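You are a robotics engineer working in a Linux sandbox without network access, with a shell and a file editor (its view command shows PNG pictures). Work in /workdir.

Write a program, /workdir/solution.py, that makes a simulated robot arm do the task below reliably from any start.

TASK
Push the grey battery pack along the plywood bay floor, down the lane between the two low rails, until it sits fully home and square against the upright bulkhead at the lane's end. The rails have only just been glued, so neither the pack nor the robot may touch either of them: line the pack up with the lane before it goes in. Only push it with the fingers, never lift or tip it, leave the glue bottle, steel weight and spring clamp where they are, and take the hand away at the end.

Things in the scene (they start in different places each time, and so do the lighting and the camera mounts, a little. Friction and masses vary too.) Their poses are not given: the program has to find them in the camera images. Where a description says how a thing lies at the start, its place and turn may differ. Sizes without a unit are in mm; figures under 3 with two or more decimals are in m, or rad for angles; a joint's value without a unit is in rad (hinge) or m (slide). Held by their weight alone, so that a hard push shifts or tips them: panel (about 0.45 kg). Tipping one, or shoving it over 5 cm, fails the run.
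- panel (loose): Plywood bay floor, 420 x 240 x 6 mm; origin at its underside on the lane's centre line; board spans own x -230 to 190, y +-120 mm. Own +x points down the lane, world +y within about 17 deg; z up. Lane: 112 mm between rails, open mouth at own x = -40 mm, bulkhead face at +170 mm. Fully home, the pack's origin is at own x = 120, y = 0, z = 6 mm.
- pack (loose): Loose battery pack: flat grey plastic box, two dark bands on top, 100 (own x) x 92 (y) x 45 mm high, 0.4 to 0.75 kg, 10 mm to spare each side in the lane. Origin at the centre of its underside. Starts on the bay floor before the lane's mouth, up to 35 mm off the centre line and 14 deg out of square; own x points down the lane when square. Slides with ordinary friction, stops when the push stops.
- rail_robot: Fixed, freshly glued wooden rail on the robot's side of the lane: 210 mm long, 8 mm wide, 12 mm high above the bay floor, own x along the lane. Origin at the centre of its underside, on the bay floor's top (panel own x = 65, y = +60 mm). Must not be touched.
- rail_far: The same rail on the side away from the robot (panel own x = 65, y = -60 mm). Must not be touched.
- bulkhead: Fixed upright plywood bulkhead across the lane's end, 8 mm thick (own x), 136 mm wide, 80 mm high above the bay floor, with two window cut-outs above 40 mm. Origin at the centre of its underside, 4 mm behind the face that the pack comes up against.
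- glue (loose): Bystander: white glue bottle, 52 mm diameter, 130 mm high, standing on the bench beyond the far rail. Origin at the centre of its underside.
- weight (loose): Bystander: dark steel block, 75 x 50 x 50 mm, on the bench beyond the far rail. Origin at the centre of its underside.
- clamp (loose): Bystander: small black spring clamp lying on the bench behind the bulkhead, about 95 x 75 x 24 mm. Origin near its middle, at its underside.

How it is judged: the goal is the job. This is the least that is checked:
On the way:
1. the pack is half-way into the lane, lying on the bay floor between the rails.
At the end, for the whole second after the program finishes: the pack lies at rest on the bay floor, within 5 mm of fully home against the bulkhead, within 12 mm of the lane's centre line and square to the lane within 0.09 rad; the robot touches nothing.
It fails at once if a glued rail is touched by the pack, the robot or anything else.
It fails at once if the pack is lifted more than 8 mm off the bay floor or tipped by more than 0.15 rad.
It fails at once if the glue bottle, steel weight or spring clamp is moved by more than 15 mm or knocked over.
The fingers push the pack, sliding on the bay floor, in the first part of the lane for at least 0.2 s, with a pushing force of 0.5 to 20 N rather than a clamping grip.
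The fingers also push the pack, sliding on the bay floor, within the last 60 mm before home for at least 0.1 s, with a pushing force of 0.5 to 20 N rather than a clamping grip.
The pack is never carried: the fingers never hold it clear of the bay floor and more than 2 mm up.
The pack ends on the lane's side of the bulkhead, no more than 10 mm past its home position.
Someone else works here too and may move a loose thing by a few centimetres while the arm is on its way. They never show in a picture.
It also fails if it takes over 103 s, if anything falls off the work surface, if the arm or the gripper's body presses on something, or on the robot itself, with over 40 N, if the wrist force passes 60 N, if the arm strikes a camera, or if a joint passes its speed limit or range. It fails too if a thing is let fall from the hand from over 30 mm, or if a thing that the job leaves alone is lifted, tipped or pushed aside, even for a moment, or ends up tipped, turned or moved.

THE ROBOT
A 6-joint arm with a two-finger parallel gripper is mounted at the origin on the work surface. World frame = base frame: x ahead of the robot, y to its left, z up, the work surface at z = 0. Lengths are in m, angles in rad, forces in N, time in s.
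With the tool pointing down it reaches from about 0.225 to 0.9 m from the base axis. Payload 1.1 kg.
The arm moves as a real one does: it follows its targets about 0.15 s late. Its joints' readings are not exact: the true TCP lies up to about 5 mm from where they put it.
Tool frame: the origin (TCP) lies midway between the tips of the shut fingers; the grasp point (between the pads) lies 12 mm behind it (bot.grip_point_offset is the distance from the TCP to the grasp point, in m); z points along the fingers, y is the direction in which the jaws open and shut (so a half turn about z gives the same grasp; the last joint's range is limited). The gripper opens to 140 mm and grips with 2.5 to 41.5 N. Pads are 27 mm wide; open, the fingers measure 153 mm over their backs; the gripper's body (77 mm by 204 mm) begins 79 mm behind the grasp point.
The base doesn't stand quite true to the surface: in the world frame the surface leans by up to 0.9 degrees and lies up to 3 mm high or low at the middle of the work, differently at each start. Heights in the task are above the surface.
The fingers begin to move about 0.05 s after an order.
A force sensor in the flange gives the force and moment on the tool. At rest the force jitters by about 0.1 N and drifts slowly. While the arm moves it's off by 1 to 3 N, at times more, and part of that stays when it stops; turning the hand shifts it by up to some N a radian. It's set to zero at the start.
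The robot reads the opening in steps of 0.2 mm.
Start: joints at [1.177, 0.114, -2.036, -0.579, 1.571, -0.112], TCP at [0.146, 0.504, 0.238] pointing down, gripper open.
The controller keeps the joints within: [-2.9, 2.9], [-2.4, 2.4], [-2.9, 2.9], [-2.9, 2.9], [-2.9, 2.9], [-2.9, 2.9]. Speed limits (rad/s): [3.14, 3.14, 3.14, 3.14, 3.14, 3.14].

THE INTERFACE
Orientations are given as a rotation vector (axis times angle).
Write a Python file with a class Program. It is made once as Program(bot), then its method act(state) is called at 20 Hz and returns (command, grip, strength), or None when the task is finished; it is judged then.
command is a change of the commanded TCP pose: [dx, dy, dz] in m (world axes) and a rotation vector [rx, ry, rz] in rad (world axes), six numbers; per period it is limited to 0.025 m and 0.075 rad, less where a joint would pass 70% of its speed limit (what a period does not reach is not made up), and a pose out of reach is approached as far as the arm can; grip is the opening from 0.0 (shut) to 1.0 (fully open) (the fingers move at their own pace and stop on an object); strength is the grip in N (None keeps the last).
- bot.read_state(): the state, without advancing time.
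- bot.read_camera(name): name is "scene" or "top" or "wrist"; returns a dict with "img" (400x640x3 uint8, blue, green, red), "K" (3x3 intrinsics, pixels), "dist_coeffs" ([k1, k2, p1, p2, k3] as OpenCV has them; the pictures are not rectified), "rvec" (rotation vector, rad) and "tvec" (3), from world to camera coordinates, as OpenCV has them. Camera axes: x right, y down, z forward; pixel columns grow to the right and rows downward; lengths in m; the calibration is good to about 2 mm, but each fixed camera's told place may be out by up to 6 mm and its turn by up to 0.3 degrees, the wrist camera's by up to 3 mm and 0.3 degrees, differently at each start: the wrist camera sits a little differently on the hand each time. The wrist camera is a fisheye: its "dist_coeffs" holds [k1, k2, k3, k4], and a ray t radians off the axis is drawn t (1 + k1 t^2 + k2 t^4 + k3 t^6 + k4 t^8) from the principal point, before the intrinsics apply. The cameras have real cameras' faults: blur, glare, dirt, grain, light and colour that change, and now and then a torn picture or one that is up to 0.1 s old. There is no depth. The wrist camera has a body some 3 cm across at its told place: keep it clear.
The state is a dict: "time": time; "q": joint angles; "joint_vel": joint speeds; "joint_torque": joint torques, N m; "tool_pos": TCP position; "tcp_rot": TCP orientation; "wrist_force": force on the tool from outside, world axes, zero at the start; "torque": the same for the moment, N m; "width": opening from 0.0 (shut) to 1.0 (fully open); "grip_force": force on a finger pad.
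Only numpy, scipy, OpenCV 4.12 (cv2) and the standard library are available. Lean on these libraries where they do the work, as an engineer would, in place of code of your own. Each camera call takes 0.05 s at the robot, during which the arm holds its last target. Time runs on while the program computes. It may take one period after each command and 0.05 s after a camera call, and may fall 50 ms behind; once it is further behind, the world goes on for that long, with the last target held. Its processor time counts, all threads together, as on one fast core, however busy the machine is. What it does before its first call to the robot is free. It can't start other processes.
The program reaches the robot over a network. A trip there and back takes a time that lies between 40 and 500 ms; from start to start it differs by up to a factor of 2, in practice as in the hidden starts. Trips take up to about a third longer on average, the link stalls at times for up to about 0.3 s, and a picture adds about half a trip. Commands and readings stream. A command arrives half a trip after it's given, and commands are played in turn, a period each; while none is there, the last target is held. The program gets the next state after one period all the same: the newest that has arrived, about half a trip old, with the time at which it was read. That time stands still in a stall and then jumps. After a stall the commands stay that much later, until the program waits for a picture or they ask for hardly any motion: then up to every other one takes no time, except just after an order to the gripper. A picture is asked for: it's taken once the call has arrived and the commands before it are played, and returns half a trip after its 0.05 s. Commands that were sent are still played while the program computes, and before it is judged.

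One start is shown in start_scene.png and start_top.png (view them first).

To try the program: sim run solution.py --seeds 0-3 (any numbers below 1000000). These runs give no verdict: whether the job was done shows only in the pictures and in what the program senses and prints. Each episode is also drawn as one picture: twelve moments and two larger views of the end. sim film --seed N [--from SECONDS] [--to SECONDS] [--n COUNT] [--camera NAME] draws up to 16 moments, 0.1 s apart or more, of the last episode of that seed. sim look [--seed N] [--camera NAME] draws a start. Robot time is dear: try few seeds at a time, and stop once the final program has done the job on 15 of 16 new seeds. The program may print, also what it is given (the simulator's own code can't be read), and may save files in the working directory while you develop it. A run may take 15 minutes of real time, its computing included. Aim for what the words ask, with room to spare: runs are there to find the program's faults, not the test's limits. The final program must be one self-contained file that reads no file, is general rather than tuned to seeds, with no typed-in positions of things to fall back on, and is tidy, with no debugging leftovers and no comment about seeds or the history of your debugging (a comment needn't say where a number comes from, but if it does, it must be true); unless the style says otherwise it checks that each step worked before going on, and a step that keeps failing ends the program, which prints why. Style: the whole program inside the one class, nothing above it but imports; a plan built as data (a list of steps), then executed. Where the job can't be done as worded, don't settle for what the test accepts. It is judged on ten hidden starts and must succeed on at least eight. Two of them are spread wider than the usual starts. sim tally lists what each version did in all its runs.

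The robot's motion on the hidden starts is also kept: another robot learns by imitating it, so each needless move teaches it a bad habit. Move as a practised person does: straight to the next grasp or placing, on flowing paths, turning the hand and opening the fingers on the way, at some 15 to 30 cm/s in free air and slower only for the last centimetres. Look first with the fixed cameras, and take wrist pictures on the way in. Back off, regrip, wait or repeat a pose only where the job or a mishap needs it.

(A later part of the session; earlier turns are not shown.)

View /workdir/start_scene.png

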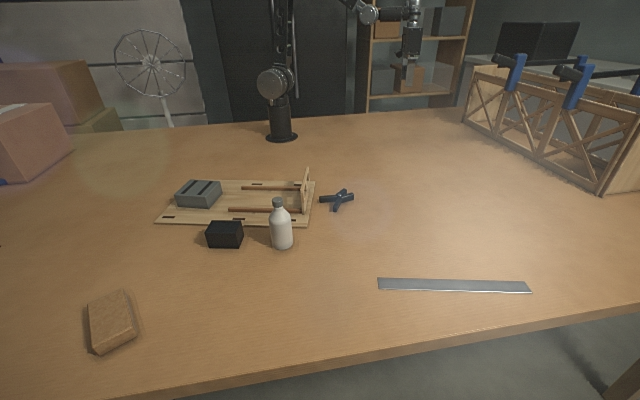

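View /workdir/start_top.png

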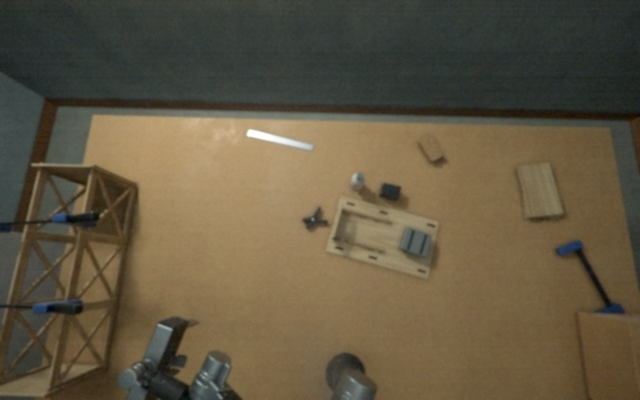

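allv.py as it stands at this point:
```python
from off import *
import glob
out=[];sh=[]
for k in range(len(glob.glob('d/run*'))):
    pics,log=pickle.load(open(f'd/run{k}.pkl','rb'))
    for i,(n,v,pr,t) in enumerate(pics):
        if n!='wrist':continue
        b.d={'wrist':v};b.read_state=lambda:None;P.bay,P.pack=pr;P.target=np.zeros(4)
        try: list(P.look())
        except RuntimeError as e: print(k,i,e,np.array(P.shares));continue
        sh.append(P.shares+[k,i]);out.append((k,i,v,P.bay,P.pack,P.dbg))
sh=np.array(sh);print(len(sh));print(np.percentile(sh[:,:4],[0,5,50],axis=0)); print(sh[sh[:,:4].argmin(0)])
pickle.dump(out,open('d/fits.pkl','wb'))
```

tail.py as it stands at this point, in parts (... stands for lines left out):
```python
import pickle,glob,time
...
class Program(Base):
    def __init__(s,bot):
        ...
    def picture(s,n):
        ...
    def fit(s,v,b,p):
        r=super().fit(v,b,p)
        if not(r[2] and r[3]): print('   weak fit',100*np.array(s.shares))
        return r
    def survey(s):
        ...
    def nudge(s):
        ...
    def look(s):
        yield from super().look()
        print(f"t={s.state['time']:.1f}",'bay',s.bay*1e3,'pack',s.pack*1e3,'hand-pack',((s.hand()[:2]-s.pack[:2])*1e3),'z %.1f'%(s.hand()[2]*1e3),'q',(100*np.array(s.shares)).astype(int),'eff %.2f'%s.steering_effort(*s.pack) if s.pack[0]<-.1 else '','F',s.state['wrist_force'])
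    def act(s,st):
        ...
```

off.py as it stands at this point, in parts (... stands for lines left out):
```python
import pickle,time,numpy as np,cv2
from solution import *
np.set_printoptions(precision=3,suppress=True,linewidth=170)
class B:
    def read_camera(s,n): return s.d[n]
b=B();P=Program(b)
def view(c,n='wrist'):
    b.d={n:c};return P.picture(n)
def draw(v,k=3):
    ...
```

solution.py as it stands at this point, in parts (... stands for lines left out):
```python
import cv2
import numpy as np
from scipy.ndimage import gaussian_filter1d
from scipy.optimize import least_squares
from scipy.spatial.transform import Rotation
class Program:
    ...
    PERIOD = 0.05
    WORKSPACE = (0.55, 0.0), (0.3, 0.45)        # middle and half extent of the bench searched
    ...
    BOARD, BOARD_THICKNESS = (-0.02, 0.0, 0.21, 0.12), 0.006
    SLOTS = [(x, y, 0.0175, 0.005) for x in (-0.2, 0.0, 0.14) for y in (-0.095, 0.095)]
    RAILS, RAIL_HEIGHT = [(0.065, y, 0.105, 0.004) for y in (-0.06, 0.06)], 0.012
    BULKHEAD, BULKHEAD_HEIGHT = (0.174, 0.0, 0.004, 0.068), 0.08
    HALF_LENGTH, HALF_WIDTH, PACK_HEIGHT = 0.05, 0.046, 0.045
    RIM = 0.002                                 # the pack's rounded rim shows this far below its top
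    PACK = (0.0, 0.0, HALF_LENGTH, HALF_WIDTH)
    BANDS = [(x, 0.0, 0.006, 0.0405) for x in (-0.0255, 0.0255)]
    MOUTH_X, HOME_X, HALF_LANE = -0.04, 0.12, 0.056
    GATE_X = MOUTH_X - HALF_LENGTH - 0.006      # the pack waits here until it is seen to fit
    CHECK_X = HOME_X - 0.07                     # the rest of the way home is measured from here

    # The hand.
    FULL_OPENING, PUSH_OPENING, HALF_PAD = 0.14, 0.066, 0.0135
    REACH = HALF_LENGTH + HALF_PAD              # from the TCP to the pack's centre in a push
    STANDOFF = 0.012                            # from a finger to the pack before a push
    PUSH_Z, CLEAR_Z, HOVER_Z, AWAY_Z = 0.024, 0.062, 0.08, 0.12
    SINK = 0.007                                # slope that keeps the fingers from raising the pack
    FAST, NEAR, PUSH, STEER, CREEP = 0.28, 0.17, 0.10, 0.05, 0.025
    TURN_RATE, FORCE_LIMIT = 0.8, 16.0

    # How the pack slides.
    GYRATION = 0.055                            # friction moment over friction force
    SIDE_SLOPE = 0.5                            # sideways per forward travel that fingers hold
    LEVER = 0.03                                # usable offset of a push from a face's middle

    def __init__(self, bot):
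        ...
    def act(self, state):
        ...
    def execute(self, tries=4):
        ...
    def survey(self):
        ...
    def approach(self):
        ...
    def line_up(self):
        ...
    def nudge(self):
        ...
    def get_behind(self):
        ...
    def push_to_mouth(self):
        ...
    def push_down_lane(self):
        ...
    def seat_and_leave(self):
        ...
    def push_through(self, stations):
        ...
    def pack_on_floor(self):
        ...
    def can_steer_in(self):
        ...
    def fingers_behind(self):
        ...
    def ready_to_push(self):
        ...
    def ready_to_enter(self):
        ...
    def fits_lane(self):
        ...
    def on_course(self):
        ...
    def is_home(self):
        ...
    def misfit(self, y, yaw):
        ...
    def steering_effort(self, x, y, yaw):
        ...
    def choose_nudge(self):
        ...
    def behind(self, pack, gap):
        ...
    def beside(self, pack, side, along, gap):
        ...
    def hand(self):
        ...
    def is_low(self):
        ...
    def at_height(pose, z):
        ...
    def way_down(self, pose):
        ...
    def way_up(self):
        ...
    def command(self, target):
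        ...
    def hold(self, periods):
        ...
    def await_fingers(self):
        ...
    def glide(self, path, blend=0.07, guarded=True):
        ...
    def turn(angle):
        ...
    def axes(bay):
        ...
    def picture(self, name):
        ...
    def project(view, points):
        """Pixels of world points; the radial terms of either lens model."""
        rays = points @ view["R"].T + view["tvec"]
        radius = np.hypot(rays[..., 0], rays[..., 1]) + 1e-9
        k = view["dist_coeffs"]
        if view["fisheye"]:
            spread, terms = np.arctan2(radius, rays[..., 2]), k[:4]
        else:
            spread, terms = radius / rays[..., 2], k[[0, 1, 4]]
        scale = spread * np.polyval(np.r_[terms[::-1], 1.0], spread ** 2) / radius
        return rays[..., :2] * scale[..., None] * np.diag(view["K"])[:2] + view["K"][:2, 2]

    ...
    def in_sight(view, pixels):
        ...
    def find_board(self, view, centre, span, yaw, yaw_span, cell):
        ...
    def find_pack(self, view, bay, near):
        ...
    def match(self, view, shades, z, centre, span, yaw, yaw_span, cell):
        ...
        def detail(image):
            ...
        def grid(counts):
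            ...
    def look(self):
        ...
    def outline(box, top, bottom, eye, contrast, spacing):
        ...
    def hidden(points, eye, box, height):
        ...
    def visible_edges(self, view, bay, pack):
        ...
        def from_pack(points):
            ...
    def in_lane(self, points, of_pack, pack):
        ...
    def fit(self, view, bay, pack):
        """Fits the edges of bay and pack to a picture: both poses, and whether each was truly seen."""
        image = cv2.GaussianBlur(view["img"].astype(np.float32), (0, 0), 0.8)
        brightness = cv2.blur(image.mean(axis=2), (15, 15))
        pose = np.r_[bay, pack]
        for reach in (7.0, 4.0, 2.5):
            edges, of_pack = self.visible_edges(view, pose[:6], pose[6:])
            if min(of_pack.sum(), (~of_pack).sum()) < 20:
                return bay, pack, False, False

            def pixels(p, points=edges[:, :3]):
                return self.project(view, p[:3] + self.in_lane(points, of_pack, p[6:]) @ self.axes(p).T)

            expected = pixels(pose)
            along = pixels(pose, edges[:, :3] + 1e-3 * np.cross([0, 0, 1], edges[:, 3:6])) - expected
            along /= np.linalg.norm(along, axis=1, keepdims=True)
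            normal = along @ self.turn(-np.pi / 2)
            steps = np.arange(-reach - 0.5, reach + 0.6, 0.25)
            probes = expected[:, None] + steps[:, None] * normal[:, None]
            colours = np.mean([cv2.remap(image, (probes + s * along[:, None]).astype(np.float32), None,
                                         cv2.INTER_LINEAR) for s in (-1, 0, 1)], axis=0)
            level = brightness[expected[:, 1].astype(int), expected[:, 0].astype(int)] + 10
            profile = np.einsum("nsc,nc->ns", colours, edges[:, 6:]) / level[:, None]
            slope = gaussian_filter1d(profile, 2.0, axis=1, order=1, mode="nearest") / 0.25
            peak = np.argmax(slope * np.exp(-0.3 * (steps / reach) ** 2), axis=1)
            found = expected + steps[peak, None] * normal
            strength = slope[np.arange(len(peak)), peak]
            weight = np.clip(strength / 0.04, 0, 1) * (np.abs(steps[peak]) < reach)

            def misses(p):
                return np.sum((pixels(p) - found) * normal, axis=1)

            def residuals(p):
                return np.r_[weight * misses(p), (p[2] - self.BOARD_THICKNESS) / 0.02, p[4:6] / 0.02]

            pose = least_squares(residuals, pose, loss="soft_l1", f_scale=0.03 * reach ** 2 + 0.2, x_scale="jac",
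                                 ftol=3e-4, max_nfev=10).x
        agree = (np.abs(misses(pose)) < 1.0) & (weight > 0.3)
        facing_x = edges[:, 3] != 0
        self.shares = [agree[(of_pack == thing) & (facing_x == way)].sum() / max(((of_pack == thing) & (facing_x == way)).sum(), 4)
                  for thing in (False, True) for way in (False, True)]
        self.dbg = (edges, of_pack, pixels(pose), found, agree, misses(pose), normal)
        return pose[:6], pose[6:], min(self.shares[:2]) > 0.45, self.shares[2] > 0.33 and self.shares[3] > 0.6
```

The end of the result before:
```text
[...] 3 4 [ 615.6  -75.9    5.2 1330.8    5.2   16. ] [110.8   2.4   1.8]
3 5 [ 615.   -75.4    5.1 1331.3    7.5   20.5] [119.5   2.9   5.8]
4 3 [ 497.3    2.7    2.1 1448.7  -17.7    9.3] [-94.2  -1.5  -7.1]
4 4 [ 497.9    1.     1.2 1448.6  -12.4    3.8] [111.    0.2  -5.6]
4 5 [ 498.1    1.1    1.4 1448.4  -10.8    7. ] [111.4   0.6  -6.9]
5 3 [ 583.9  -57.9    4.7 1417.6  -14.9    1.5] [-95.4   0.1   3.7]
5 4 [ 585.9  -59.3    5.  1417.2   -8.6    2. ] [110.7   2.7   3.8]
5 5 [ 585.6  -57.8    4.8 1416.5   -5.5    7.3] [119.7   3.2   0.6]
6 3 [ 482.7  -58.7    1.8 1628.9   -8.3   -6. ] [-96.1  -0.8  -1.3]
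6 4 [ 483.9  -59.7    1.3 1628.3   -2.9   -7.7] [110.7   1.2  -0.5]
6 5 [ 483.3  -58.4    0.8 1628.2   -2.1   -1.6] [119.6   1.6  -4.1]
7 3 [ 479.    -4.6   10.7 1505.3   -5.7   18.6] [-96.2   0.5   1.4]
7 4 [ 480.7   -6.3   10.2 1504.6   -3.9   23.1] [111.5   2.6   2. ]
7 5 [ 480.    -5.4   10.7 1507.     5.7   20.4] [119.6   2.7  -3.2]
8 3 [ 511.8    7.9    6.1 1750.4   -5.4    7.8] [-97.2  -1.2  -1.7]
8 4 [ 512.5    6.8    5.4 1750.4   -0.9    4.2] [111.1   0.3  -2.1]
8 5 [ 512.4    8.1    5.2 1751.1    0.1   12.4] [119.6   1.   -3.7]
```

```bash
cd /workdir; sed -i 's/SINK = 0.007 /SINK = 0.004 /; s/FORCE_LIMIT = 0.8, 16.0/FORCE_LIMIT = 0.8, 20.0/' solution.py
cat > pert.py <<'E'
from off import *
rng=np.random.default_rng(1);from collections import Counter
C=Counter()
for k,i,v,bay,pk,_ in pickle.load(open('d/fits.pkl','rb')):
    if i>3 or pk[0]>0: continue
    for rep in range(12):
        sc=rng.choice([.15,.4,1.]);B_=bay.copy();p=pk.copy()
        if rep%2: B_[[0,1,3]]+=sc*rng.uniform(-1,1,3)*[.045,.045,.2]
        else: p+=sc*rng.uniform(-1,1,3)*[.05,.05,.3]
        b.d={'wrist':v};b.read_state=lambda:None;P.bay,P.pack=B_,p;P.target=np.zeros(4)
        try: list(P.look())
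        except RuntimeError: C['refused']+=1;print('refused',k,i,(B_-bay)*1e3,(p-pk)*1e3);continue
        e=np.abs(np.r_[P.pack-pk,(P.bay-bay)[[0,1,3]]])/[.0012,.0012,.015,.002,.002,.005]
        if e.max()>1: C['wrong']+=1;print('wrong',k,i,(P.pack-pk)*1e3,(P.bay-bay)*1e3,np.array(P.shares))
        else: C['ok']+=1
print(C)
E
python3 pert.py
```

```text
wrong 2 1 [-0.14   2.504  0.027] [ 0.056 -0.004  0.359  0.271  2.673  2.354] [0.853 0.927 0.475 0.847]
wrong 5 1 [-0.564  0.278 17.579] [ 0.027  0.095  0.124 -0.053  1.042  0.48 ] [0.755 0.852 0.78  0.986]
Counter({'ok': 322, 'wrong': 2})
```

```bash
cd /workdir; cp solution.py sol_dbg.py; sed -i 's/from solution import/from sol_dbg import/' off.py; python3 - <<'E'
s=open('solution.py').read()
a=s.index("        agree = (np.abs(misses")
s=s[:a]+'''        agree = (np.abs(misses(pose)) < 1.0) & (weight > 0.3)
        ends = edges[:, 3] != 0

        def share(group):
            return agree[group].sum() / max(group.sum(), 4)

        bay_seen = share(~of_pack & ends) > 0.45 and share(~of_pack & ~ends) > 0.45
        pack_seen = share(of_pack & ends) > 0.6 and share(of_pack & ~ends) > 0.33
        return pose[:6], pose[6:], bay_seen, pack_seen
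'''
s=s.replace('"""Pixels of world points; the radial terms of either lens model."""','"""Pixels of world points, with the radial distortion of either kind of lens."""')
open('solution.py','w').write(s)
t=open('tail.py').read()
t=t.replace("100*np.array(s.shares))\n","r[2:])\n").replace("'q',(100*np.array(s.shares)).astype(int),","")
open('tail.py','w').write(t)
E
sed -n 1,290p solution.py; cat solution.py tail.py > dev.py; sim run dev.py --seeds 20-23 | grep -v drawn
```

```text
import cv2
import numpy as np
from scipy.ndimage import gaussian_filter1d
from scipy.optimize import least_squares
from scipy.spatial.transform import Rotation


class Program:
    """Pushes the battery pack down the lane until it is home against the bulkhead.

    The fixed cameras find the bay; wrist pictures then measure the pack against the lane.
    A pack too far out of line is first nudged sideways with one open finger. Two spread
    fingers then push its rear face, which squares it and steers it onto the centre line.

    The lane frame is the panel's own, with z = 0 on the bay floor. In that frame the pack's
    pose is (x, y, yaw) and the hand's is (x, y, z, yaw).
    """

    PERIOD = 0.05
    WORKSPACE = (0.55, 0.0), (0.3, 0.45)        # middle and half extent of the bench searched

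    # The things, as boxes (centre x, centre y, half length, half width) and heights.
    BOARD, BOARD_THICKNESS = (-0.02, 0.0, 0.21, 0.12), 0.006
    SLOTS = [(x, y, 0.0175, 0.005) for x in (-0.2, 0.0, 0.14) for y in (-0.095, 0.095)]
    RAILS, RAIL_HEIGHT = [(0.065, y, 0.105, 0.004) for y in (-0.06, 0.06)], 0.012
    BULKHEAD, BULKHEAD_HEIGHT = (0.174, 0.0, 0.004, 0.068), 0.08
    HALF_LENGTH, HALF_WIDTH, PACK_HEIGHT = 0.05, 0.046, 0.045
    RIM = 0.002                                 # the pack's rounded rim shows this far below its top
    PACK = (0.0, 0.0, HALF_LENGTH, HALF_WIDTH)
    BANDS = [(x, 0.0, 0.006, 0.0405) for x in (-0.0255, 0.0255)]
    MOUTH_X, HOME_X, HALF_LANE = -0.04, 0.12, 0.056
    GATE_X = MOUTH_X - HALF_LENGTH - 0.006      # the pack waits here until it is seen to fit
    CHECK_X = HOME_X - 0.07                     # the rest of the way home is measured from here

    # The hand.
    FULL_OPENING, PUSH_OPENING, HALF_PAD = 0.14, 0.066, 0.0135
    REACH = HALF_LENGTH + HALF_PAD              # from the TCP to the pack's centre in a push
    STANDOFF = 0.012                            # from a finger to the pack before a push
    PUSH_Z, CLEAR_Z, HOVER_Z, AWAY_Z = 0.024, 0.062, 0.08, 0.12
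    SINK = 0.004                                # slope that keeps the fingers from raising the pack
    FAST, NEAR, PUSH, STEER, CREEP = 0.28, 0.17, 0.10, 0.05, 0.025
    TURN_RATE, FORCE_LIMIT = 0.8, 20.0

    # How the pack slides.
    GYRATION = 0.055                            # friction moment over friction force
    SIDE_SLOPE = 0.5                            # sideways per forward travel that fingers hold
    LEVER = 0.03                                # usable offset of a push from a face's middle

    def __init__(self, bot):
        self.bot = bot
        self.state = None
        self.target = None                      # commanded x, y, z, yaw in the world
        self.opening = self.FULL_OPENING
        self.bay = None                         # the floor's x, y, z, yaw, pitch, roll in the world
        self.pack = None
        # Each step: name, action, check, complaint, and the step to resume from if it fails.
        self.plan = [
            ("survey", self.survey, self.pack_on_floor,
             "no pack on the bay floor in the fixed cameras", "survey"),
            ("approach", self.approach, self.pack_on_floor,
             "the pack is not on the bay floor", "survey"),
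            ("line up", self.line_up, self.ready_to_push,
             "the pack is out of line or not in front of the fingers", "line up"),
            ("push to mouth", self.push_to_mouth, self.ready_to_enter,
             "the pack would pass too close to a rail", "line up"),
            ("push down lane", self.push_down_lane, self.on_course,
             "the pack did not follow the lane", "line up"),
            ("seat and leave", self.seat_and_leave, self.is_home,
             "the pack is not home and square", "seat and leave"),
        ]
        self.run = self.execute()

    def act(self, state):
        self.state = state
        if self.target is None:
            x_axis = Rotation.from_rotvec(state["tcp_rot"]).apply([1, 0, 0])
            self.target = np.r_[state["tool_pos"], np.arctan2(x_axis[1], x_axis[0])]
        return next(self.run, None)

    def execute(self, tries=4):
        names = [step[0] for step in self.plan]
        failures = dict.fromkeys(names, 0)
        index = 0
        while index < len(self.plan):
            name, action, check, complaint, resume = self.plan[index]
            try:
                yield from action()
                trouble = None if check() else complaint
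            except RuntimeError as error:
                trouble = str(error)
            if trouble is None:
                index += 1
                continue
            failures[name] += 1
            if failures[name] == tries:
                print(f"Giving up: '{name}' failed {tries} times: {trouble}.")
                if self.bay is not None:
                    yield from self.glide(self.way_up(), guarded=False)
                return
            print(f"'{name}': {trouble}; trying again from '{resume}'.")
            index = names.index(resume)
        print(f"Done: the pack is {1e3 * (self.HOME_X - self.pack[0]):.1f} mm from home, "
              f"{1e3 * self.pack[1]:.1f} mm off centre, {self.pack[2]:.3f} rad out of square.")

    # ------------------------------------------------------------------ steps

    def survey(self):
        yield from self.hold(1)
        for name, least_score in (("top", 0.3), ("scene", 0.2)):
            view = self.picture(name)
            bay_score, (x, y, yaw) = self.find_board(view, *self.WORKSPACE, np.pi / 2, 0.55, 0.004)
            bay = np.array([x, y, self.BOARD_THICKNESS, yaw, 0.0, 0.0])
            before_mouth = ((self.BOARD[0] - self.BOARD[2] + self.MOUTH_X) / 2, 0.0)
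            pack_score, pack = self.find_pack(view, bay, before_mouth)
            if min(bay_score, pack_score) > least_score:
                self.bay, self.pack = bay, pack
                return
        raise RuntimeError("the fixed cameras do not show the bay and the pack")

    def approach(self):
        if self.steering_effort(*self.pack) < 0.7:
            pose, self.opening = self.behind(self.pack, self.STANDOFF), self.PUSH_OPENING
        else:
            side, along, _ = self.choose_nudge()
            pose = self.beside(self.pack, side, along, self.STANDOFF)
        yield from self.glide([(self.at_height(pose, self.HOVER_Z), self.FAST)], blend=0.16)
        yield from self.look()

    def line_up(self):
        if not self.can_steer_in():
            yield from self.nudge()
        elif not self.fingers_behind():
            yield from self.get_behind()
        yield from self.look()

    def nudge(self):
        side, along, goal = self.choose_nudge()
        start = self.beside(self.pack, side, along, self.STANDOFF)
        if self.is_low():
            yield from self.glide(self.way_up())
        self.opening = self.FULL_OPENING
        yield from self.glide(self.way_down(start) + [
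            (self.beside(self.pack, side, along, 0.0), self.STEER),
            (self.beside(goal, side, along, 0.0), self.STEER)])
        self.pack = goal
        yield from self.glide([
            (self.beside(goal, side, along - 0.006, self.STANDOFF), self.PUSH),
            (self.behind(goal, self.STANDOFF), self.NEAR)])
        self.opening = self.PUSH_OPENING

    def get_behind(self):
        if self.is_low():
            yield from self.glide(self.way_up())
        self.opening = self.PUSH_OPENING
        yield from self.glide(self.way_down(self.behind(self.pack, self.STANDOFF)))

    def push_to_mouth(self):
        yield from self.await_fingers()
        if self.pack[0] < self.GATE_X - 0.005:
            goal = np.array([self.GATE_X, 0.0, 0.0])
        else:
            goal = self.pack
        yield from self.glide([(self.behind(self.pack, 0.0), self.STEER), (self.behind(goal, 0.0), self.STEER)])
        self.pack = goal
        yield from self.look()

    def push_down_lane(self):
        end = max(self.CHECK_X, self.pack[0])
        centred = min(self.pack[0] + 0.035, end)
        yield from self.push_through([(centred, self.PUSH), (end, self.PUSH)])
        yield from self.look()

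    def seat_and_leave(self):
        if not self.fingers_behind():
            yield from self.get_behind()
            yield from self.look()
            if not self.is_home():
                yield from self.glide([(self.behind(self.pack, -0.001), self.CREEP)])
                yield from self.look()
        if not self.is_home():
            last_stretch = max(self.HOME_X - 0.008, self.pack[0] + 0.002)
            yield from self.push_through([(last_stretch, self.PUSH), (self.HOME_X + 0.001, self.CREEP)])
            yield from self.hold(2)
        yield from self.glide([(self.behind(self.pack, self.STANDOFF), self.PUSH),
                               (self.at_height(self.behind(self.pack, 0.04), self.AWAY_Z), self.NEAR)])
        yield from self.look()

    def push_through(self, stations):
        """Pushes the pack through (x, speed) on the centre line, the fingers keeping their place on it."""
        hand = self.hand()
        ahead, aside = (hand[:2] - self.pack[:2]) @ self.turn(self.pack[2])
        yield from self.glide([(np.array([x + ahead, aside, hand[2] - self.SINK * (x - self.pack[0]), 0.0]), speed)
                               for x, speed in stations])
        self.pack = np.array([stations[-1][0], 0.0, 0.0])

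    # ------------------------------------------------------------------ checks

    def pack_on_floor(self):
        x, y, half_x, half_y = self.BOARD
        return abs(self.pack[0] - x) < half_x and abs(self.pack[1] - y) < half_y

    def can_steer_in(self):
        return self.steering_effort(*self.pack) < 1.0 or self.fits_lane()

    def fingers_behind(self):
        gap, aside = (self.behind(self.pack, 0.0) - self.hand())[:2] @ self.turn(self.pack[2])
        return self.is_low() and -0.008 < gap < 2 * self.STANDOFF and abs(aside) < self.STANDOFF

    def ready_to_push(self):
        return self.can_steer_in() and self.fingers_behind()

    def ready_to_enter(self):
        return self.fits_lane() and self.fingers_behind()

    def fits_lane(self):
        return self.HALF_LANE - self.HALF_WIDTH - self.misfit(*self.pack[1:]) > 0.004

    def on_course(self):
        return self.fits_lane() and self.pack[0] > self.CHECK_X - 0.01

    def is_home(self):
        return abs(self.HOME_X - self.pack[0]) < 0.0025 and self.fits_lane() and abs(self.pack[2]) < 0.05

    # ------------------------------------------------------------------ pushing mechanics

    def misfit(self, y, yaw):
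        """How much of the lane's spare width the pack uses up."""
        return np.abs(y) + self.HALF_LENGTH * np.abs(yaw)

    def steering_effort(self, x, y, yaw):
        """The share of what two fingers can do from behind that centring by the gate takes."""
        travel = np.maximum(self.GATE_X - x, 0.001)
        sideways = np.abs(y) / self.SIDE_SLOPE
        turning = np.abs(self.GYRATION ** 2 * yaw + self.HALF_LENGTH * y) / self.LEVER
        return np.maximum(sideways, turning) / travel

    def choose_nudge(self):
        """The side push that leaves the least steering: side, place along it, the pack's goal."""
        x, y, yaw = self.pack
        shift, along, drag = (grid.ravel() for grid in np.meshgrid(
            np.arange(-0.0795, 0.08, 0.001), np.linspace(-self.LEVER, self.LEVER, 31), [0.0, 0.2, 0.4]))
        side, back = -np.sign(shift), drag * np.abs(shift)
        spin = (along * shift + side * self.HALF_WIDTH * back) / self.GYRATION ** 2
        heading = yaw + spin / 2
        goal = np.array([x - back * np.cos(heading) - shift * np.sin(heading),
                         y - back * np.sin(heading) + shift * np.cos(heading), yaw + spin])
        front = goal[0] + self.HALF_LENGTH + self.HALF_WIDTH * np.abs(goal[2])
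        cramped = np.maximum(front - (self.MOUTH_X - 0.025), 0.0)
        cost = (self.misfit(*goal[1:]) + 0.005 * np.minimum(self.steering_effort(*goal), 3.0)
                + 0.5 * cramped + 0.004 * drag + 0.03 * np.abs(along))
        best = np.argmin(cost)
        return side[best], along[best], goal[:, best]

    def behind(self, pack, gap):
        """Hand pose with both fingers a gap short of the pack's rear face."""
        return np.r_[pack[:2] + self.turn(pack[2]) @ [-self.REACH - gap, 0.0], self.PUSH_Z, pack[2]]

    def beside(self, pack, side, along, gap):
        """Hand pose, fully open astride the pack, with one pad a gap short of its side."""
        across = side * (self.HALF_WIDTH + gap - self.FULL_OPENING / 2)
        return np.r_[pack[:2] + self.turn(pack[2]) @ [along, across], self.PUSH_Z, pack[2]]

    # ------------------------------------------------------------------ motion

    def hand(self):
        position = (self.target[:3] - self.bay[:3]) @ self.axes(self.bay)
        return np.r_[position, self.target[3] - self.bay[3]]

    def is_low(self):
        return self.hand()[2] < self.CLEAR_Z - 0.005

    @staticmethod
    def at_height(pose, z):
        return np.r_[pose[:2], z, pose[3]]

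    def way_down(self, pose):
        return [(self.at_height(pose, self.CLEAR_Z), self.NEAR), (pose, self.PUSH)]

    def way_up(self):
        """Backs the fingers off the pack and raises them."""
        hand = self.hand()
        if self.fingers_behind():
            hand[:2] -= self.turn(hand[3]) @ [self.STANDOFF, 0.0]
        return [(hand, self.PUSH), (self.at_height(hand, max(self.HOVER_Z, hand[2])), self.NEAR)]

    def command(self, target):
        step, self.target = target - self.target, target
        return np.r_[step[:3], 0.0, 0.0, step[3]], self.opening / self.FULL_OPENING, 20.0

    def hold(self, periods):
seed 20: ran (15.5 s, 0.19 s of it while the program computed)
  peaks (forces smoothed over 0.04 s; joint_speed as a share of its limit): {'wrist_N': 6.3, 'joint_speed': 0.29}
  printed:
    survey [ 558.   -88.     6.  1580.8    0.     0. ] [-137.3  -28.   240. ]
    t=4.5 bay [ 552.7  -79.6    7.8 1594.6    5.5    0.1] pack [-137.5  -30.5  241.9] hand-pack [-37.2   5.1] z 77.2 eff 1.47 F [-2.  -0.1  0.5]
      nudge -1.0 -24 [-141.2   -0.2   -0.1]
    t=7.4 bay [ 552.8  -79.3    8.  1593.9    4.8   -0.8] pack [-140.5   -2.1   -6.6] hand-pack [-76.4   1.8] z 24.0 eff 0.09 F [-1.4  0.2 -0. ]
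    t=9.3 bay [ 553.   -79.6    7.8 1594.1    5.8   -0.9] pack [-95.8  -0.3  -0.4] hand-pack [-63.5   0.6] z 24.0  F [-1.5 -1.5 -0.8]
    t=11.4 bay [ 554.1  -80.3    7.3 1593.9    5.    -0.1] pack [50.6  1.1 -0. ] hand-pack [-63.3   0.5] z 24.0  F [-1.4 -2.8  1.7]
    t=14.2 bay [ 554.2  -80.1    7.4 1594.7   12.9    8.1] pack [119.4   1.1  -3.8] hand-pack [-103.1   -0. ] z 120.0  F [-1.1  0.3 -0.5]
    Done: the pack is 0.6 mm from home, 1.1 mm off centre, -0.004 rad out of square.
    saved 12
seed 21: ran (15.4 s, 0.2 s of it while the program computed)
  peaks (forces smoothed over 0.04 s; joint_speed as a share of its limit): {'wrist_N': 7.56, 'joint_speed': 0.25}
  printed:
    survey [ 562.   -92.     6.  1340.8    0.     0. ] [-135.4   36.9 -200. ]
    t=4.4 bay [ 552.4  -96.2    9.3 1333.9    2.5   13.2] pack [-132.3   33.5 -189.8] hand-pack [-15.2 -13.6] z 76.1 eff 1.85 F [0.5 0.3 0.4]
      nudge 1.0 -18 [-135.3    0.2    9.5]
    t=7.3 bay [ 552.1  -95.6   10.  1333.5    2.9   14.9] pack [-133.3   -1.6   14.7] hand-pack [-78.    0.6] z 23.2 eff 0.09 F [ 0.8  0.4 -0.6]
    t=9.2 bay [ 552.3  -96.1    9.7 1333.8    3.7   14.8] pack [-94.4  -0.2   1.4] hand-pack [-64.7   0.6] z 24.1  F [-0.3 -0.9 -1.4]
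    t=11.3 bay [ 553.2  -97.2    9.2 1334.2    6.4   14.7] pack [50.4  2.4  2. ] hand-pack [-64.4  -0.6] z 24.0  F [-0.1 -1.3 -1.1]
    t=14.1 bay [ 553.8  -97.1    9.3 1334.6   13.7   20.5] pack [119.8   0.3  -5.7] hand-pack [-103.4    1. ] z 120.1  F [ 1.   0.1 -0.1]
    Done: the pack is 0.2 mm from home, 0.3 mm off centre, -0.006 rad out of square.
    saved 11
seed 22: ran (15.26 s, 0.21 s of it while the program computed)
  peaks (forces smoothed over 0.04 s; joint_speed as a share of its limit): {'wrist_N': 8.7, 'joint_speed': 0.29}
  printed:
    survey [ 526.    60.     6.  1660.8    0.     0. ] [-133.9   34.   160. ]
    t=3.9 bay [ 524.2   64.8    3.2 1674.4   -4.6   14.2] pack [-136.6   34.3  168.9] hand-pack [14.2 -8.4] z 83.0 eff 1.83 F [ 0.9 -0.6 -0.1]
      nudge 1.0 14 [-133.5   -0.1    9.3]
    t=7.2 bay [ 523.3   64.3    4.1 1673.4   -5.     9. ] pack [-132.1   -2.4   12. ] hand-pack [-76.5   0.4] z 23.2 eff 0.13 F [-0.  -0.2  0.2]
    t=9.0 bay [ 523.9   64.1    3.8 1674.1   -4.2   11.4] pack [-96.9   0.2   1. ] hand-pack [-62.4   0.5] z 24.1  F [-0.2 -2.1 -0.6]
    t=11.1 bay [ 525.5   63.3    3.  1674.6   -2.5   11.5] pack [50.8  2.2  2.5] hand-pack [-62.2  -0.2] z 24.3  F [-0.  -1.8 -0.6]
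    t=13.9 bay [ 525.6   63.6    2.7 1675.2    4.3   13. ] pack [119.8   0.7  -4.9] hand-pack [-103.4   -0.4] z 120.4  F [-0.1  0.3  0. ]
    Done: the pack is 0.2 mm from home, 0.7 mm off centre, -0.005 rad out of square.
    saved 9
seed 23: ran (14.68 s, 0.21 s of it while the program computed)
  peaks (forces smoothed over 0.04 s; joint_speed as a share of its limit): {'wrist_N': 9.84, 'joint_speed': 0.21}
  printed:
    survey [ 578.   108.     6.  1340.8    0.     0. ] [-135.5   28.6 -120. ]
    t=3.8 bay [ 571.4  108.     9.1 1346.2    6.8    0.1] pack [-131.4   24.9 -135.9] hand-pack [-16.4 -12.4] z 75.9 eff 1.41 F [-0.7 -0.1 -0.1]
      nudge 1.0 -16 [-133.2   -0.5   -1.1]
    t=6.6 bay [ 571.6  108.9    9.5 1346.1    6.     2.8] pack [-132.6   -2.2    0. ] hand-pack [-76.9   1.8] z 23.8 eff 0.12 F [0.3 0.4 0.3]
    t=8.5 bay [ 571.8  108.4    9.4 1345.6    7.4    0.8] pack [-96.9  -0.4  -1.2] hand-pack [-62.2   0.5] z 23.9  F [-0.4 -1.7  1.9]
    t=10.6 bay [ 572.7  107.3    9.5 1346.     8.5   -0.2] pack [51.3  2.1 -1.9] hand-pack [-62.7  -0.4] z 23.2  F [-0.8 -1.7  2.3]
    t=13.3 bay [ 572.8  107.1   10.1 1347.4   20.5    0.9] pack [119.3  -0.3  -2.4] hand-pack [-103.1    0.5] z 119.6  F [0.1 0.3 0.2]
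    Done: the pack is 0.7 mm from home, -0.3 mm off centre, -0.002 rad out of square.
    saved 10
4 run
```

```bash
cd /workdir; python3 - <<'E'
import pickle,numpy as np
pics,log=pickle.load(open('/workdir/d/run1.pkl','rb'))
print([(round(s['time'],2),round(s['width'],2),round(s['tool_pos'][2]*1e3)) for s,t in log[72:100:2]])
E
cat > inj.py <<'E'

Dev=Program
class Program(Dev):
    n=0;m=0
    def survey(s):
        yield from super().survey(); s.pack=s.pack+[.025,-.035,.15]; s.bay[:2]+=[.02,.02]
    def push_to_mouth(s):
        s.n+=1
        if s.n>1: yield from super().push_to_mouth(); return
        yield from s.await_fingers()
        goal=np.array([s.GATE_X-.003,.011,.06])
        yield from s.glide([(s.behind(s.pack,0.),s.STEER),(s.behind(goal,0.),s.STEER)])
        s.pack=goal; yield from s.look()
    def push_through(s,st):
        if st[-1][0]>.12:
            s.m+=1
            if s.m==1: st=[(x-.007,v) for x,v in st]
        yield from super().push_through(st)
E
cat solution.py tail.py inj.py > devinj.py; sim run devinj.py --seeds 24
```

```text
[(3.98, 0.47, 88), (4.35, 0.47, 86), (4.45, 0.47, 86), (4.55, 0.51, 86), (4.65, 0.65, 86), (4.75, 0.81, 83), (4.85, 0.96, 78), (4.94, 0.99, 72), (5.05, 1.0, 64), (5.15, 1.0, 56), (5.25, 1.0, 47), (5.35, 1.0, 37), (5.45, 1.0, 29), (5.55, 1.0, 25)]
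seed 24: ran (23.92 s, 0.38 s of it while the program computed)
  peaks (forces smoothed over 0.04 s; joint_speed as a share of its limit): {'wrist_N': 3.59, 'joint_speed': 0.23}
  printed:
    survey [ 594.   -20.     6.  1580.8    0.     0. ] [-134.9    8.  -200. ]
       weak fit (np.False_, np.False_)
    t=4.3 bay [ 593.2  -27.1    3.  1585.   -21.4    4.4] pack [-134.8    5.5 -205. ] hand-pack [ 78.  -42.1] z 84.4 eff 0.30 F [-1.7 -0.5  0.3]
    t=6.5 bay [ 592.6  -25.5    3.9 1585.   -19.1   -1.7] pack [-133.6    4.7 -206.6] hand-pack [-76.8  15.4] z 22.8 eff 0.35 F [-1.1 -0.4  0.2]
    t=8.2 bay [ 592.3  -26.2    3.8 1585.1  -19.3    0.9] pack [-95.3   9.7  57.9] hand-pack [-66.4  -2.7] z 24.1  F [-0.2 -2.2 -1.1]
    'push to mouth': the pack would pass too close to a rail; trying again from 'line up'.
      nudge 1.0 28 [-97.    0.1  -1.2]
    t=12.3 bay [ 592.4  -26.     3.6 1585.   -19.4    0.6] pack [-96.7   1.6   1. ] hand-pack [-76.   -1.2] z 24.2  F [-0.6 -0.  -0.4]
    t=13.4 bay [ 592.5  -26.2    3.8 1584.6  -19.1    1.8] pack [-93.9   2.2   5.1] hand-pack [-66.   -0.6] z 23.8  F [-0.6 -2.3 -1.1]
    t=15.6 bay [ 593.8  -27.     2.8 1585.4  -19.3    2.8] pack [50.8  1.7  3.6] hand-pack [-66.   -0.7] z 24.2  F [-0.9 -2.5 -1.4]
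    t=18.3 bay [ 593.3  -26.8    2.7 1585.3  -13.2    3.7] pack [114.7   0.8   3.5] hand-pack [-105.1   -1.2] z 120.2  F [-0.3  0.2 -0.8]
    'seat and leave': the pack is not home and square; trying again from 'seat and leave'.
    t=19.8 bay [ 594.3  -27.2    3.4 1585.1  -10.     3.6] pack [114.6   1.1   2.3] hand-pack [-75.    0.5] z 23.4  F [-0.6 -0.9  0.5]
    t=21.0 bay [ 594.6  -27.2    2.7 1586.2  -14.9    6.3] pack [118.5   1.1   3.1] hand-pack [-66.4   0.2] z 24.4  F [-0.7 -2.7 -1.9]
    t=22.6 bay [ 593.4  -27.     2.4 1585.2  -19.3    6.3] pack [119.3   0.8   7.7] hand-pack [-104.    -1.2] z 120.3  F [-0.5  0.1 -0.2]
    Done: the pack is 0.7 mm from home, 0.8 mm off centre, 0.008 rad out of square.
    saved 13
seed 24 drawn, picture: /workdir/pics/film_23_24.png
1 run
```

```bash
cd /workdir; python3 - <<'E'
import pickle,numpy as np,cv2
im=np.full((600,1600,3),255,'u1')
for r,k in enumerate((12,11)):
    pics,log=pickle.load(open(f'd/run{k}.pkl','rb'))
    t=np.array([s['time'] for s,_ in log]);p=np.array([s['tool_pos'] for s,_ in log]);t,i=np.unique(t,return_index=True);p=p[i]
    v=np.linalg.norm(np.diff(p,axis=0),axis=1)/np.diff(t)
    cv2.polylines(im,[np.c_[t[1:]*100,290+300*r-v*900].astype('i4')],False,(200,0,0),2)
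    for s in range(16): cv2.line(im,(s*100,280+300*r),(s*100,299+300*r),(0,0,0))
    print('still',np.diff(t)[v<.005].sum())
cv2.imwrite('d/a.png',im)
E
ls pics | grep _21; sim film --seed 21 --from 4 --to 10 --n 16 --camera wrist
```

View /workdir/d/a.png

```text
still 2.6084000000000005
still 2.4084
film_22_21.png
picture: /workdir/pics/part_0_21.png
```

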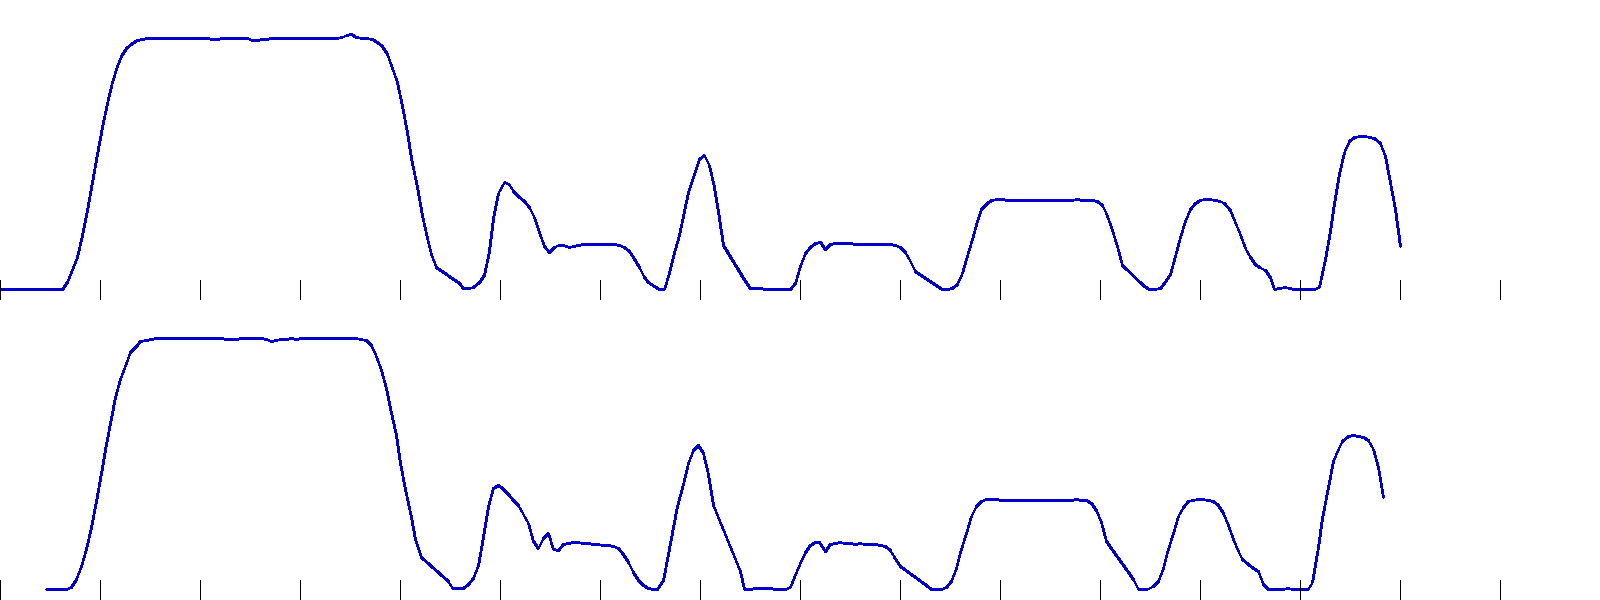

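View /workdir/pics/part_0_21.png

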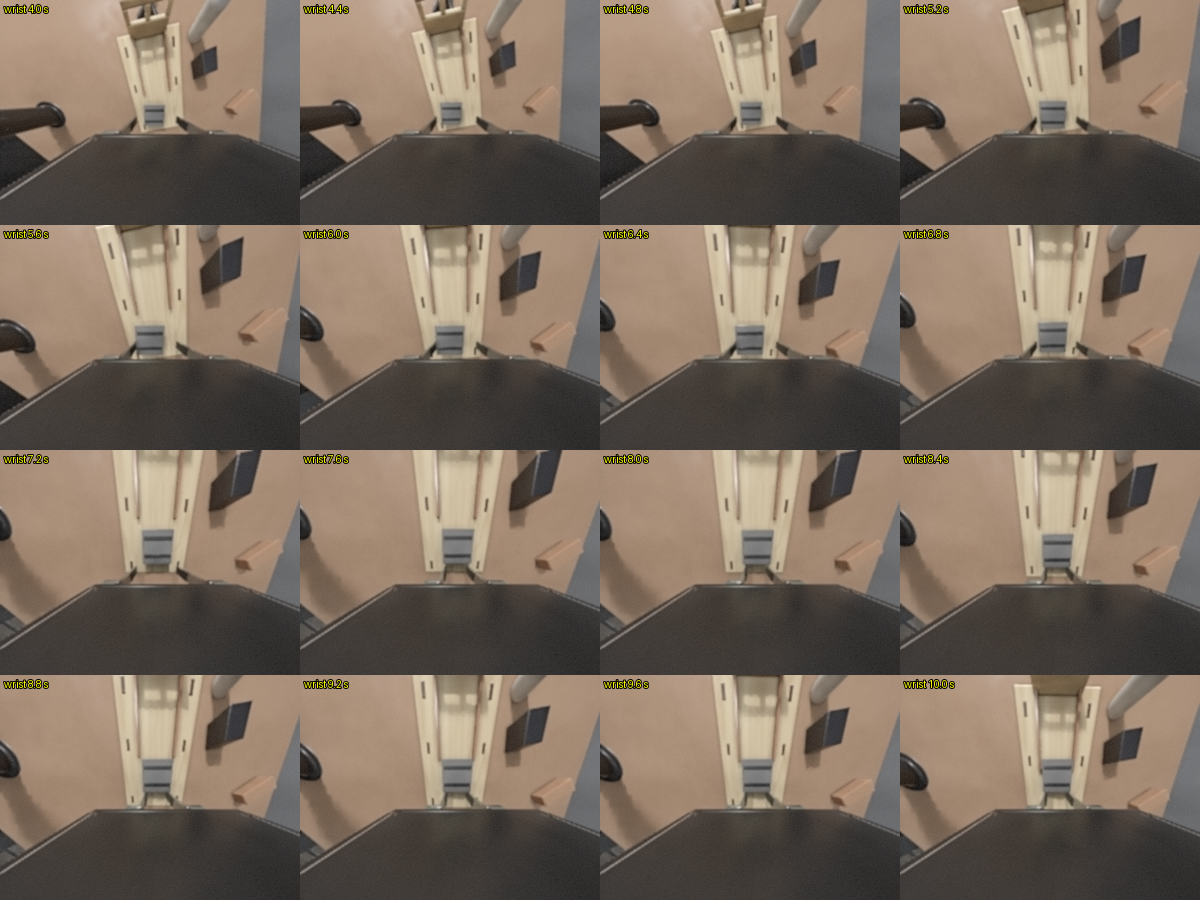

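```bash
cd /workdir; sed -i '/yield from self.hold(2)/d' solution.py; sim run solution.py --seeds 100-107 | grep -v -e drawn -e printed:
```

```text
seed 100: ran (14.48 s, 0.2 s of it while the program computed)
  peaks (forces smoothed over 0.04 s; joint_speed as a share of its limit): {'wrist_N': 14.72, 'joint_speed': 0.25}
    Done: the pack is 0.3 mm from home, 0.8 mm off centre, -0.007 rad out of square.
seed 101: ran (15.8 s, 0.19 s of it while the program computed)
  peaks (forces smoothed over 0.04 s; joint_speed as a share of its limit): {'wrist_N': 6.21, 'joint_speed': 0.23}
    Done: the pack is -0.1 mm from home, 1.0 mm off centre, 0.003 rad out of square.
seed 102: ran (13.39 s, 0.19 s of it while the program computed)
  peaks (forces smoothed over 0.04 s; joint_speed as a share of its limit): {'wrist_N': 5.3, 'joint_speed': 0.27}
    Done: the pack is 0.2 mm from home, 0.8 mm off centre, -0.001 rad out of square.
seed 103: ran (15.27 s, 0.19 s of it while the program computed)
  peaks (forces smoothed over 0.04 s; joint_speed as a share of its limit): {'wrist_N': 3.32, 'joint_speed': 0.27}
    Done: the pack is 0.8 mm from home, 0.3 mm off centre, -0.010 rad out of square.
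seed 104: ran (13.65 s, 0.19 s of it while the program computed)
  peaks (forces smoothed over 0.04 s; joint_speed as a share of its limit): {'wrist_N': 4.33, 'joint_speed': 0.23}
    Done: the pack is 0.2 mm from home, 0.6 mm off centre, -0.003 rad out of square.
seed 105: ran (13.66 s, 0.19 s of it while the program computed)
  peaks (forces smoothed over 0.04 s; joint_speed as a share of its limit): {'wrist_N': 7.52, 'joint_speed': 0.24}
    Done: the pack is 0.1 mm from home, 0.6 mm off centre, 0.004 rad out of square.
seed 106: ran (15.7 s, 0.2 s of it while the program computed)
  peaks (forces smoothed over 0.04 s; joint_speed as a share of its limit): {'wrist_N': 3.31, 'joint_speed': 0.24}
    Done: the pack is 0.5 mm from home, 0.3 mm off centre, -0.003 rad out of square.
seed 107: ran (15.47 s, 0.17 s of it while the program computed)
  peaks (forces smoothed over 0.04 s; joint_speed as a share of its limit): {'wrist_N': 4.58, 'joint_speed': 0.29}
    Done: the pack is 0.4 mm from home, 1.1 mm off centre, -0.003 rad out of square.
8 run
```

```bash
cd /workdir; sim run solution.py --seeds 108-115 | grep -v -e drawn -e printed:; sim tally; python3 - <<'E'
import cv2,glob,numpy as np
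ims=[]
for s in range(100,116):
    im=cv2.imread(glob.glob(f'pics/film_*_{s}.png')[0]); a=im[740:960,190:480].copy()
    a=cv2.resize(a,None,fx=1.6,fy=1.6); cv2.putText(a,str(s),(5,25),0,.8,(0,255,255),2); ims.append(a)
cv2.imwrite('d/a.png',np.vstack([np.hstack(ims[i:i+4]) for i in range(0,16,4)]))
E
```

View /workdir/d/a.png

```text
seed 108: ran (15.33 s, 0.18 s of it while the program computed)
  peaks (forces smoothed over 0.04 s; joint_speed as a share of its limit): {'wrist_N': 12.94, 'joint_speed': 0.27}
    Done: the pack is 0.4 mm from home, 0.7 mm off centre, -0.001 rad out of square.
seed 109: ran (14.71 s, 0.18 s of it while the program computed)
  peaks (forces smoothed over 0.04 s; joint_speed as a share of its limit): {'wrist_N': 4.76, 'joint_speed': 0.22}
    Done: the pack is 0.7 mm from home, 0.4 mm off centre, -0.002 rad out of square.
seed 110: ran (15.14 s, 0.2 s of it while the program computed)
  peaks (forces smoothed over 0.04 s; joint_speed as a share of its limit): {'wrist_N': 10.21, 'joint_speed': 0.26}
    Done: the pack is 0.1 mm from home, 1.3 mm off centre, 0.001 rad out of square.
seed 111: ran (15.47 s, 0.19 s of it while the program computed)
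  peaks (forces smoothed over 0.04 s; joint_speed as a share of its limit): {'wrist_N': 4.85, 'joint_speed': 0.27}
    Done: the pack is 0.5 mm from home, 1.1 mm off centre, -0.003 rad out of square.
seed 112: ran (12.85 s, 0.19 s of it while the program computed)
  peaks (forces smoothed over 0.04 s; joint_speed as a share of its limit): {'wrist_N': 7.26, 'joint_speed': 0.26}
    Done: the pack is 0.8 mm from home, 1.4 mm off centre, 0.001 rad out of square.
seed 113: ran (15.42 s, 0.18 s of it while the program computed)
  peaks (forces smoothed over 0.04 s; joint_speed as a share of its limit): {'wrist_N': 5.92, 'joint_speed': 0.22}
    Done: the pack is 0.6 mm from home, 0.0 mm off centre, -0.003 rad out of square.
seed 114: ran (13.9 s, 0.19 s of it while the program computed)
  peaks (forces smoothed over 0.04 s; joint_speed as a share of its limit): {'wrist_N': 4.74, 'joint_speed': 0.29}
    Done: the pack is 0.0 mm from home, 0.8 mm off centre, -0.000 rad out of square.
seed 115: ran (15.47 s, 0.19 s of it while the program computed)
  peaks (forces smoothed over 0.04 s; joint_speed as a share of its limit): {'wrist_N': 3.79, 'joint_speed': 0.27}
    Done: the pack is 0.4 mm from home, 0.6 mm off centre, -0.005 rad out of square.
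8 run
version 1, grab.py: 8 runs, on seeds 0-7; peak wrist force 0 N, highest fall 0 mm, largest shift of a thing to be left alone 0 mm
version 2, ex.py: 1 runs, on seeds 6; peak wrist force 5 N, highest fall 0 mm, largest shift of a thing to be left alone 2 mm
version 3, dev.py: 3 runs, on seeds 0-2; peak wrist force 8 N, highest fall 0 mm, largest shift of a thing to be left alone 0 mm
version 4, dev.py: 6 runs, on seeds 3-8; peak wrist force 12 N, highest fall 0 mm, largest shift of a thing to be left alone 2 mm
version 5, dev.py: 4 runs, on seeds 20-23; peak wrist force 10 N, highest fall 0 mm, largest shift of a thing to be left alone 0 mm
version 6, devinj.py: 1 runs, on seeds 24; peak wrist force 4 N, highest fall 0 mm, largest shift of a thing to be left alone 0 mm
version 7, solution.py as it stands: 16 runs, on seeds 100-115; peak wrist force 15 N, highest fall 0 mm, largest shift of a thing to be left alone 0 mm
```

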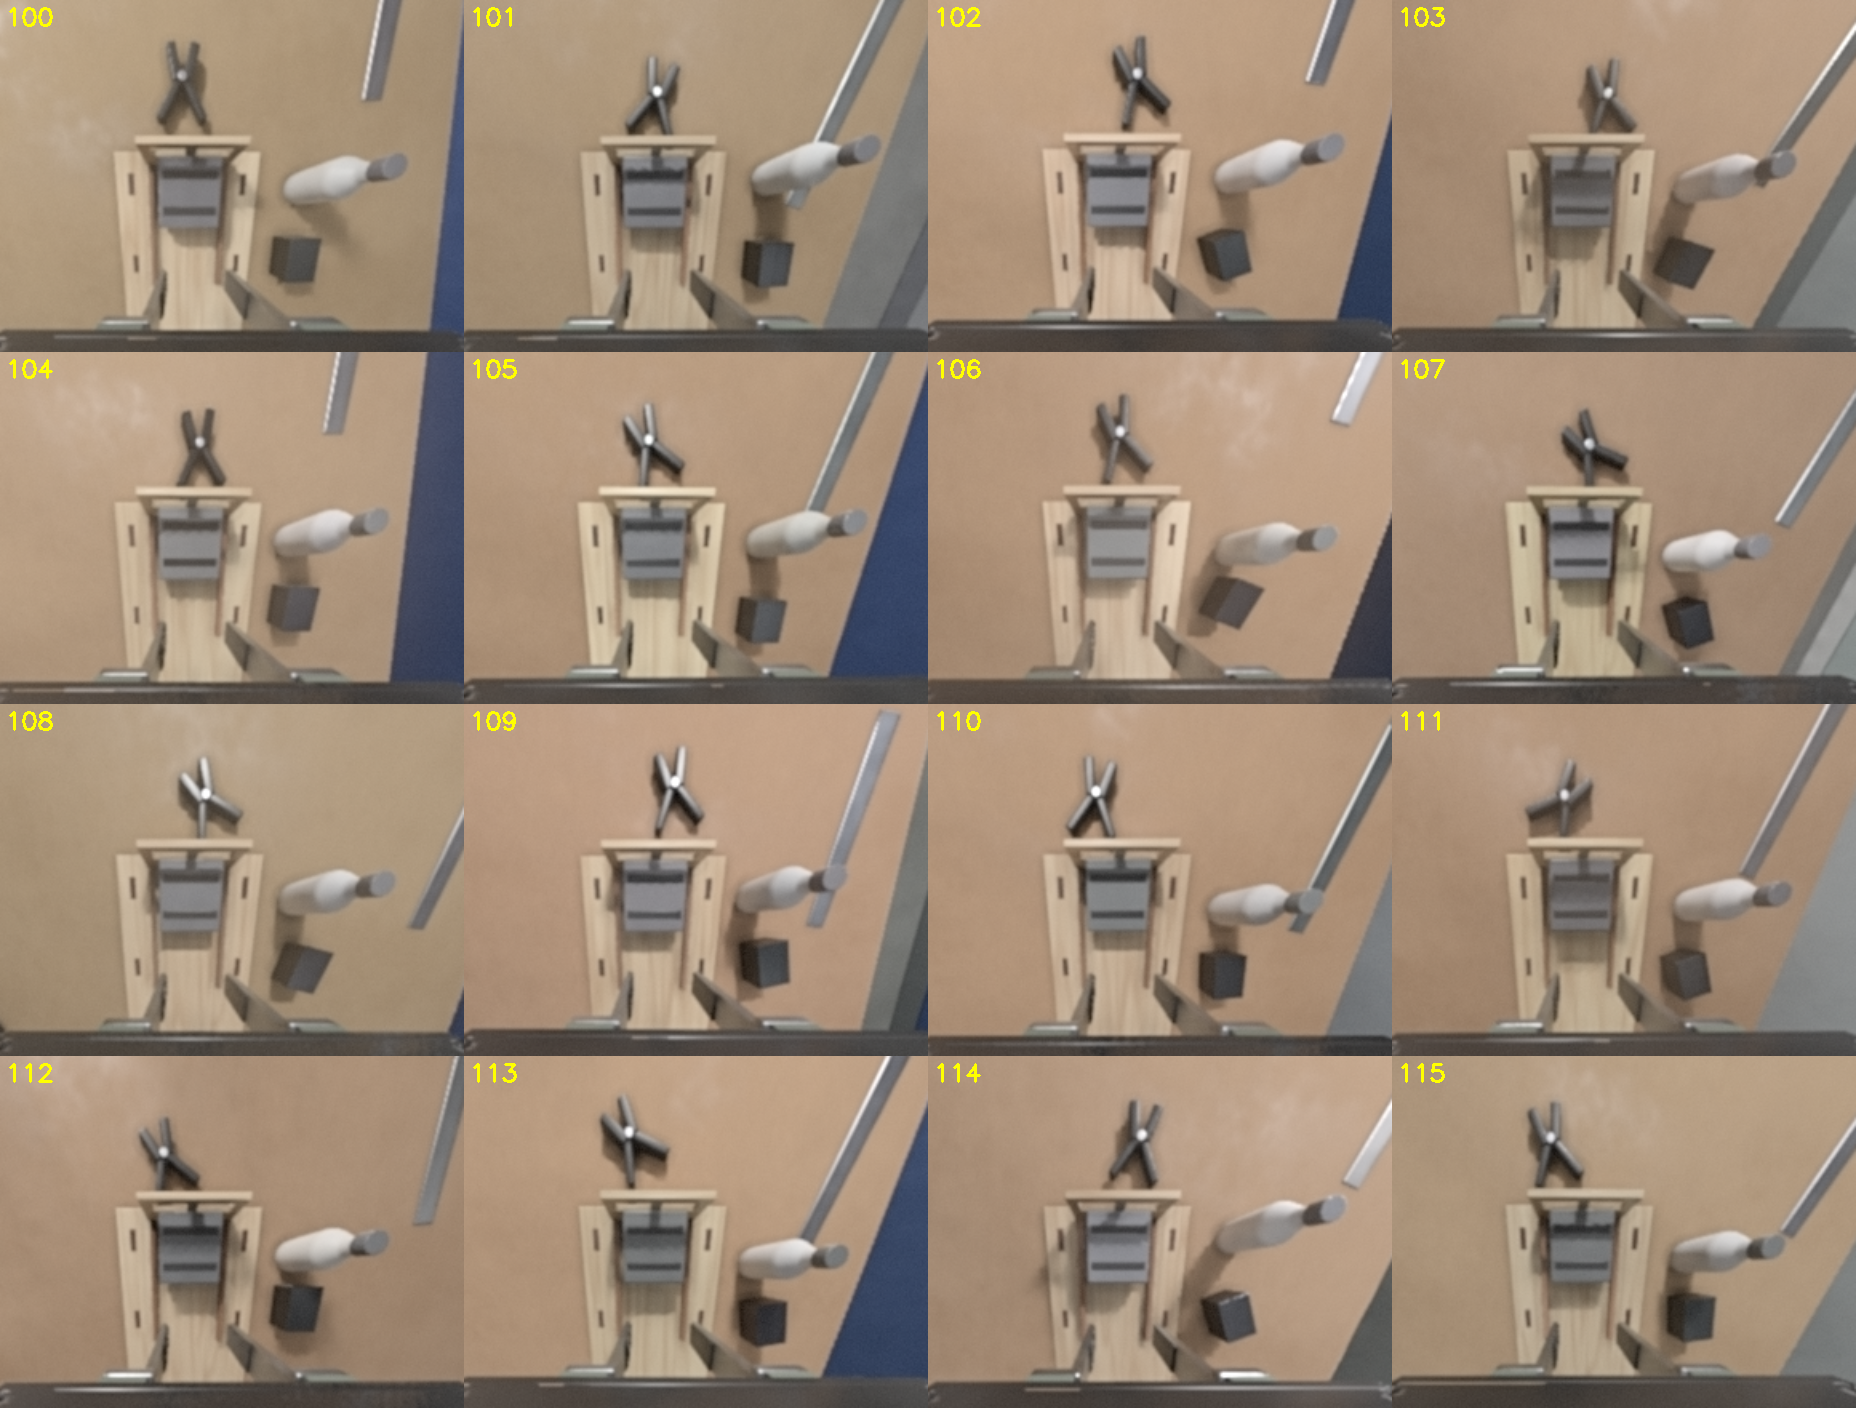

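```bash
cd /workdir; grep -nE "dbg|shares|pickle|open\(|seed|print" solution.py; head -8 solution.py; wc -l solution.py; mkdir -p dev_files; mv allv.py c2.py cal.py coarse.py dev.py devinj.py ex.py grab.py inj.py off.py one.py pert.py rv.py sol_dbg.py tail.py v.py v2.py d dev_files/; ls
```

```text
96:                print(f"Giving up: '{name}' failed {tries} times: {trouble}.")
100:            print(f"'{name}': {trouble}; trying again from '{resume}'.")
102:        print(f"Done: the pack is {1e3 * (self.HOME_X - self.pack[0]):.1f} mm from home, "
import cv2
import numpy as np
from scipy.ndimage import gaussian_filter1d
from scipy.optimize import least_squares
from scipy.spatial.transform import Rotation


class Program:
526 solution.py
dev_files
pics
solution.py
start_scene.png
start_top.png
```

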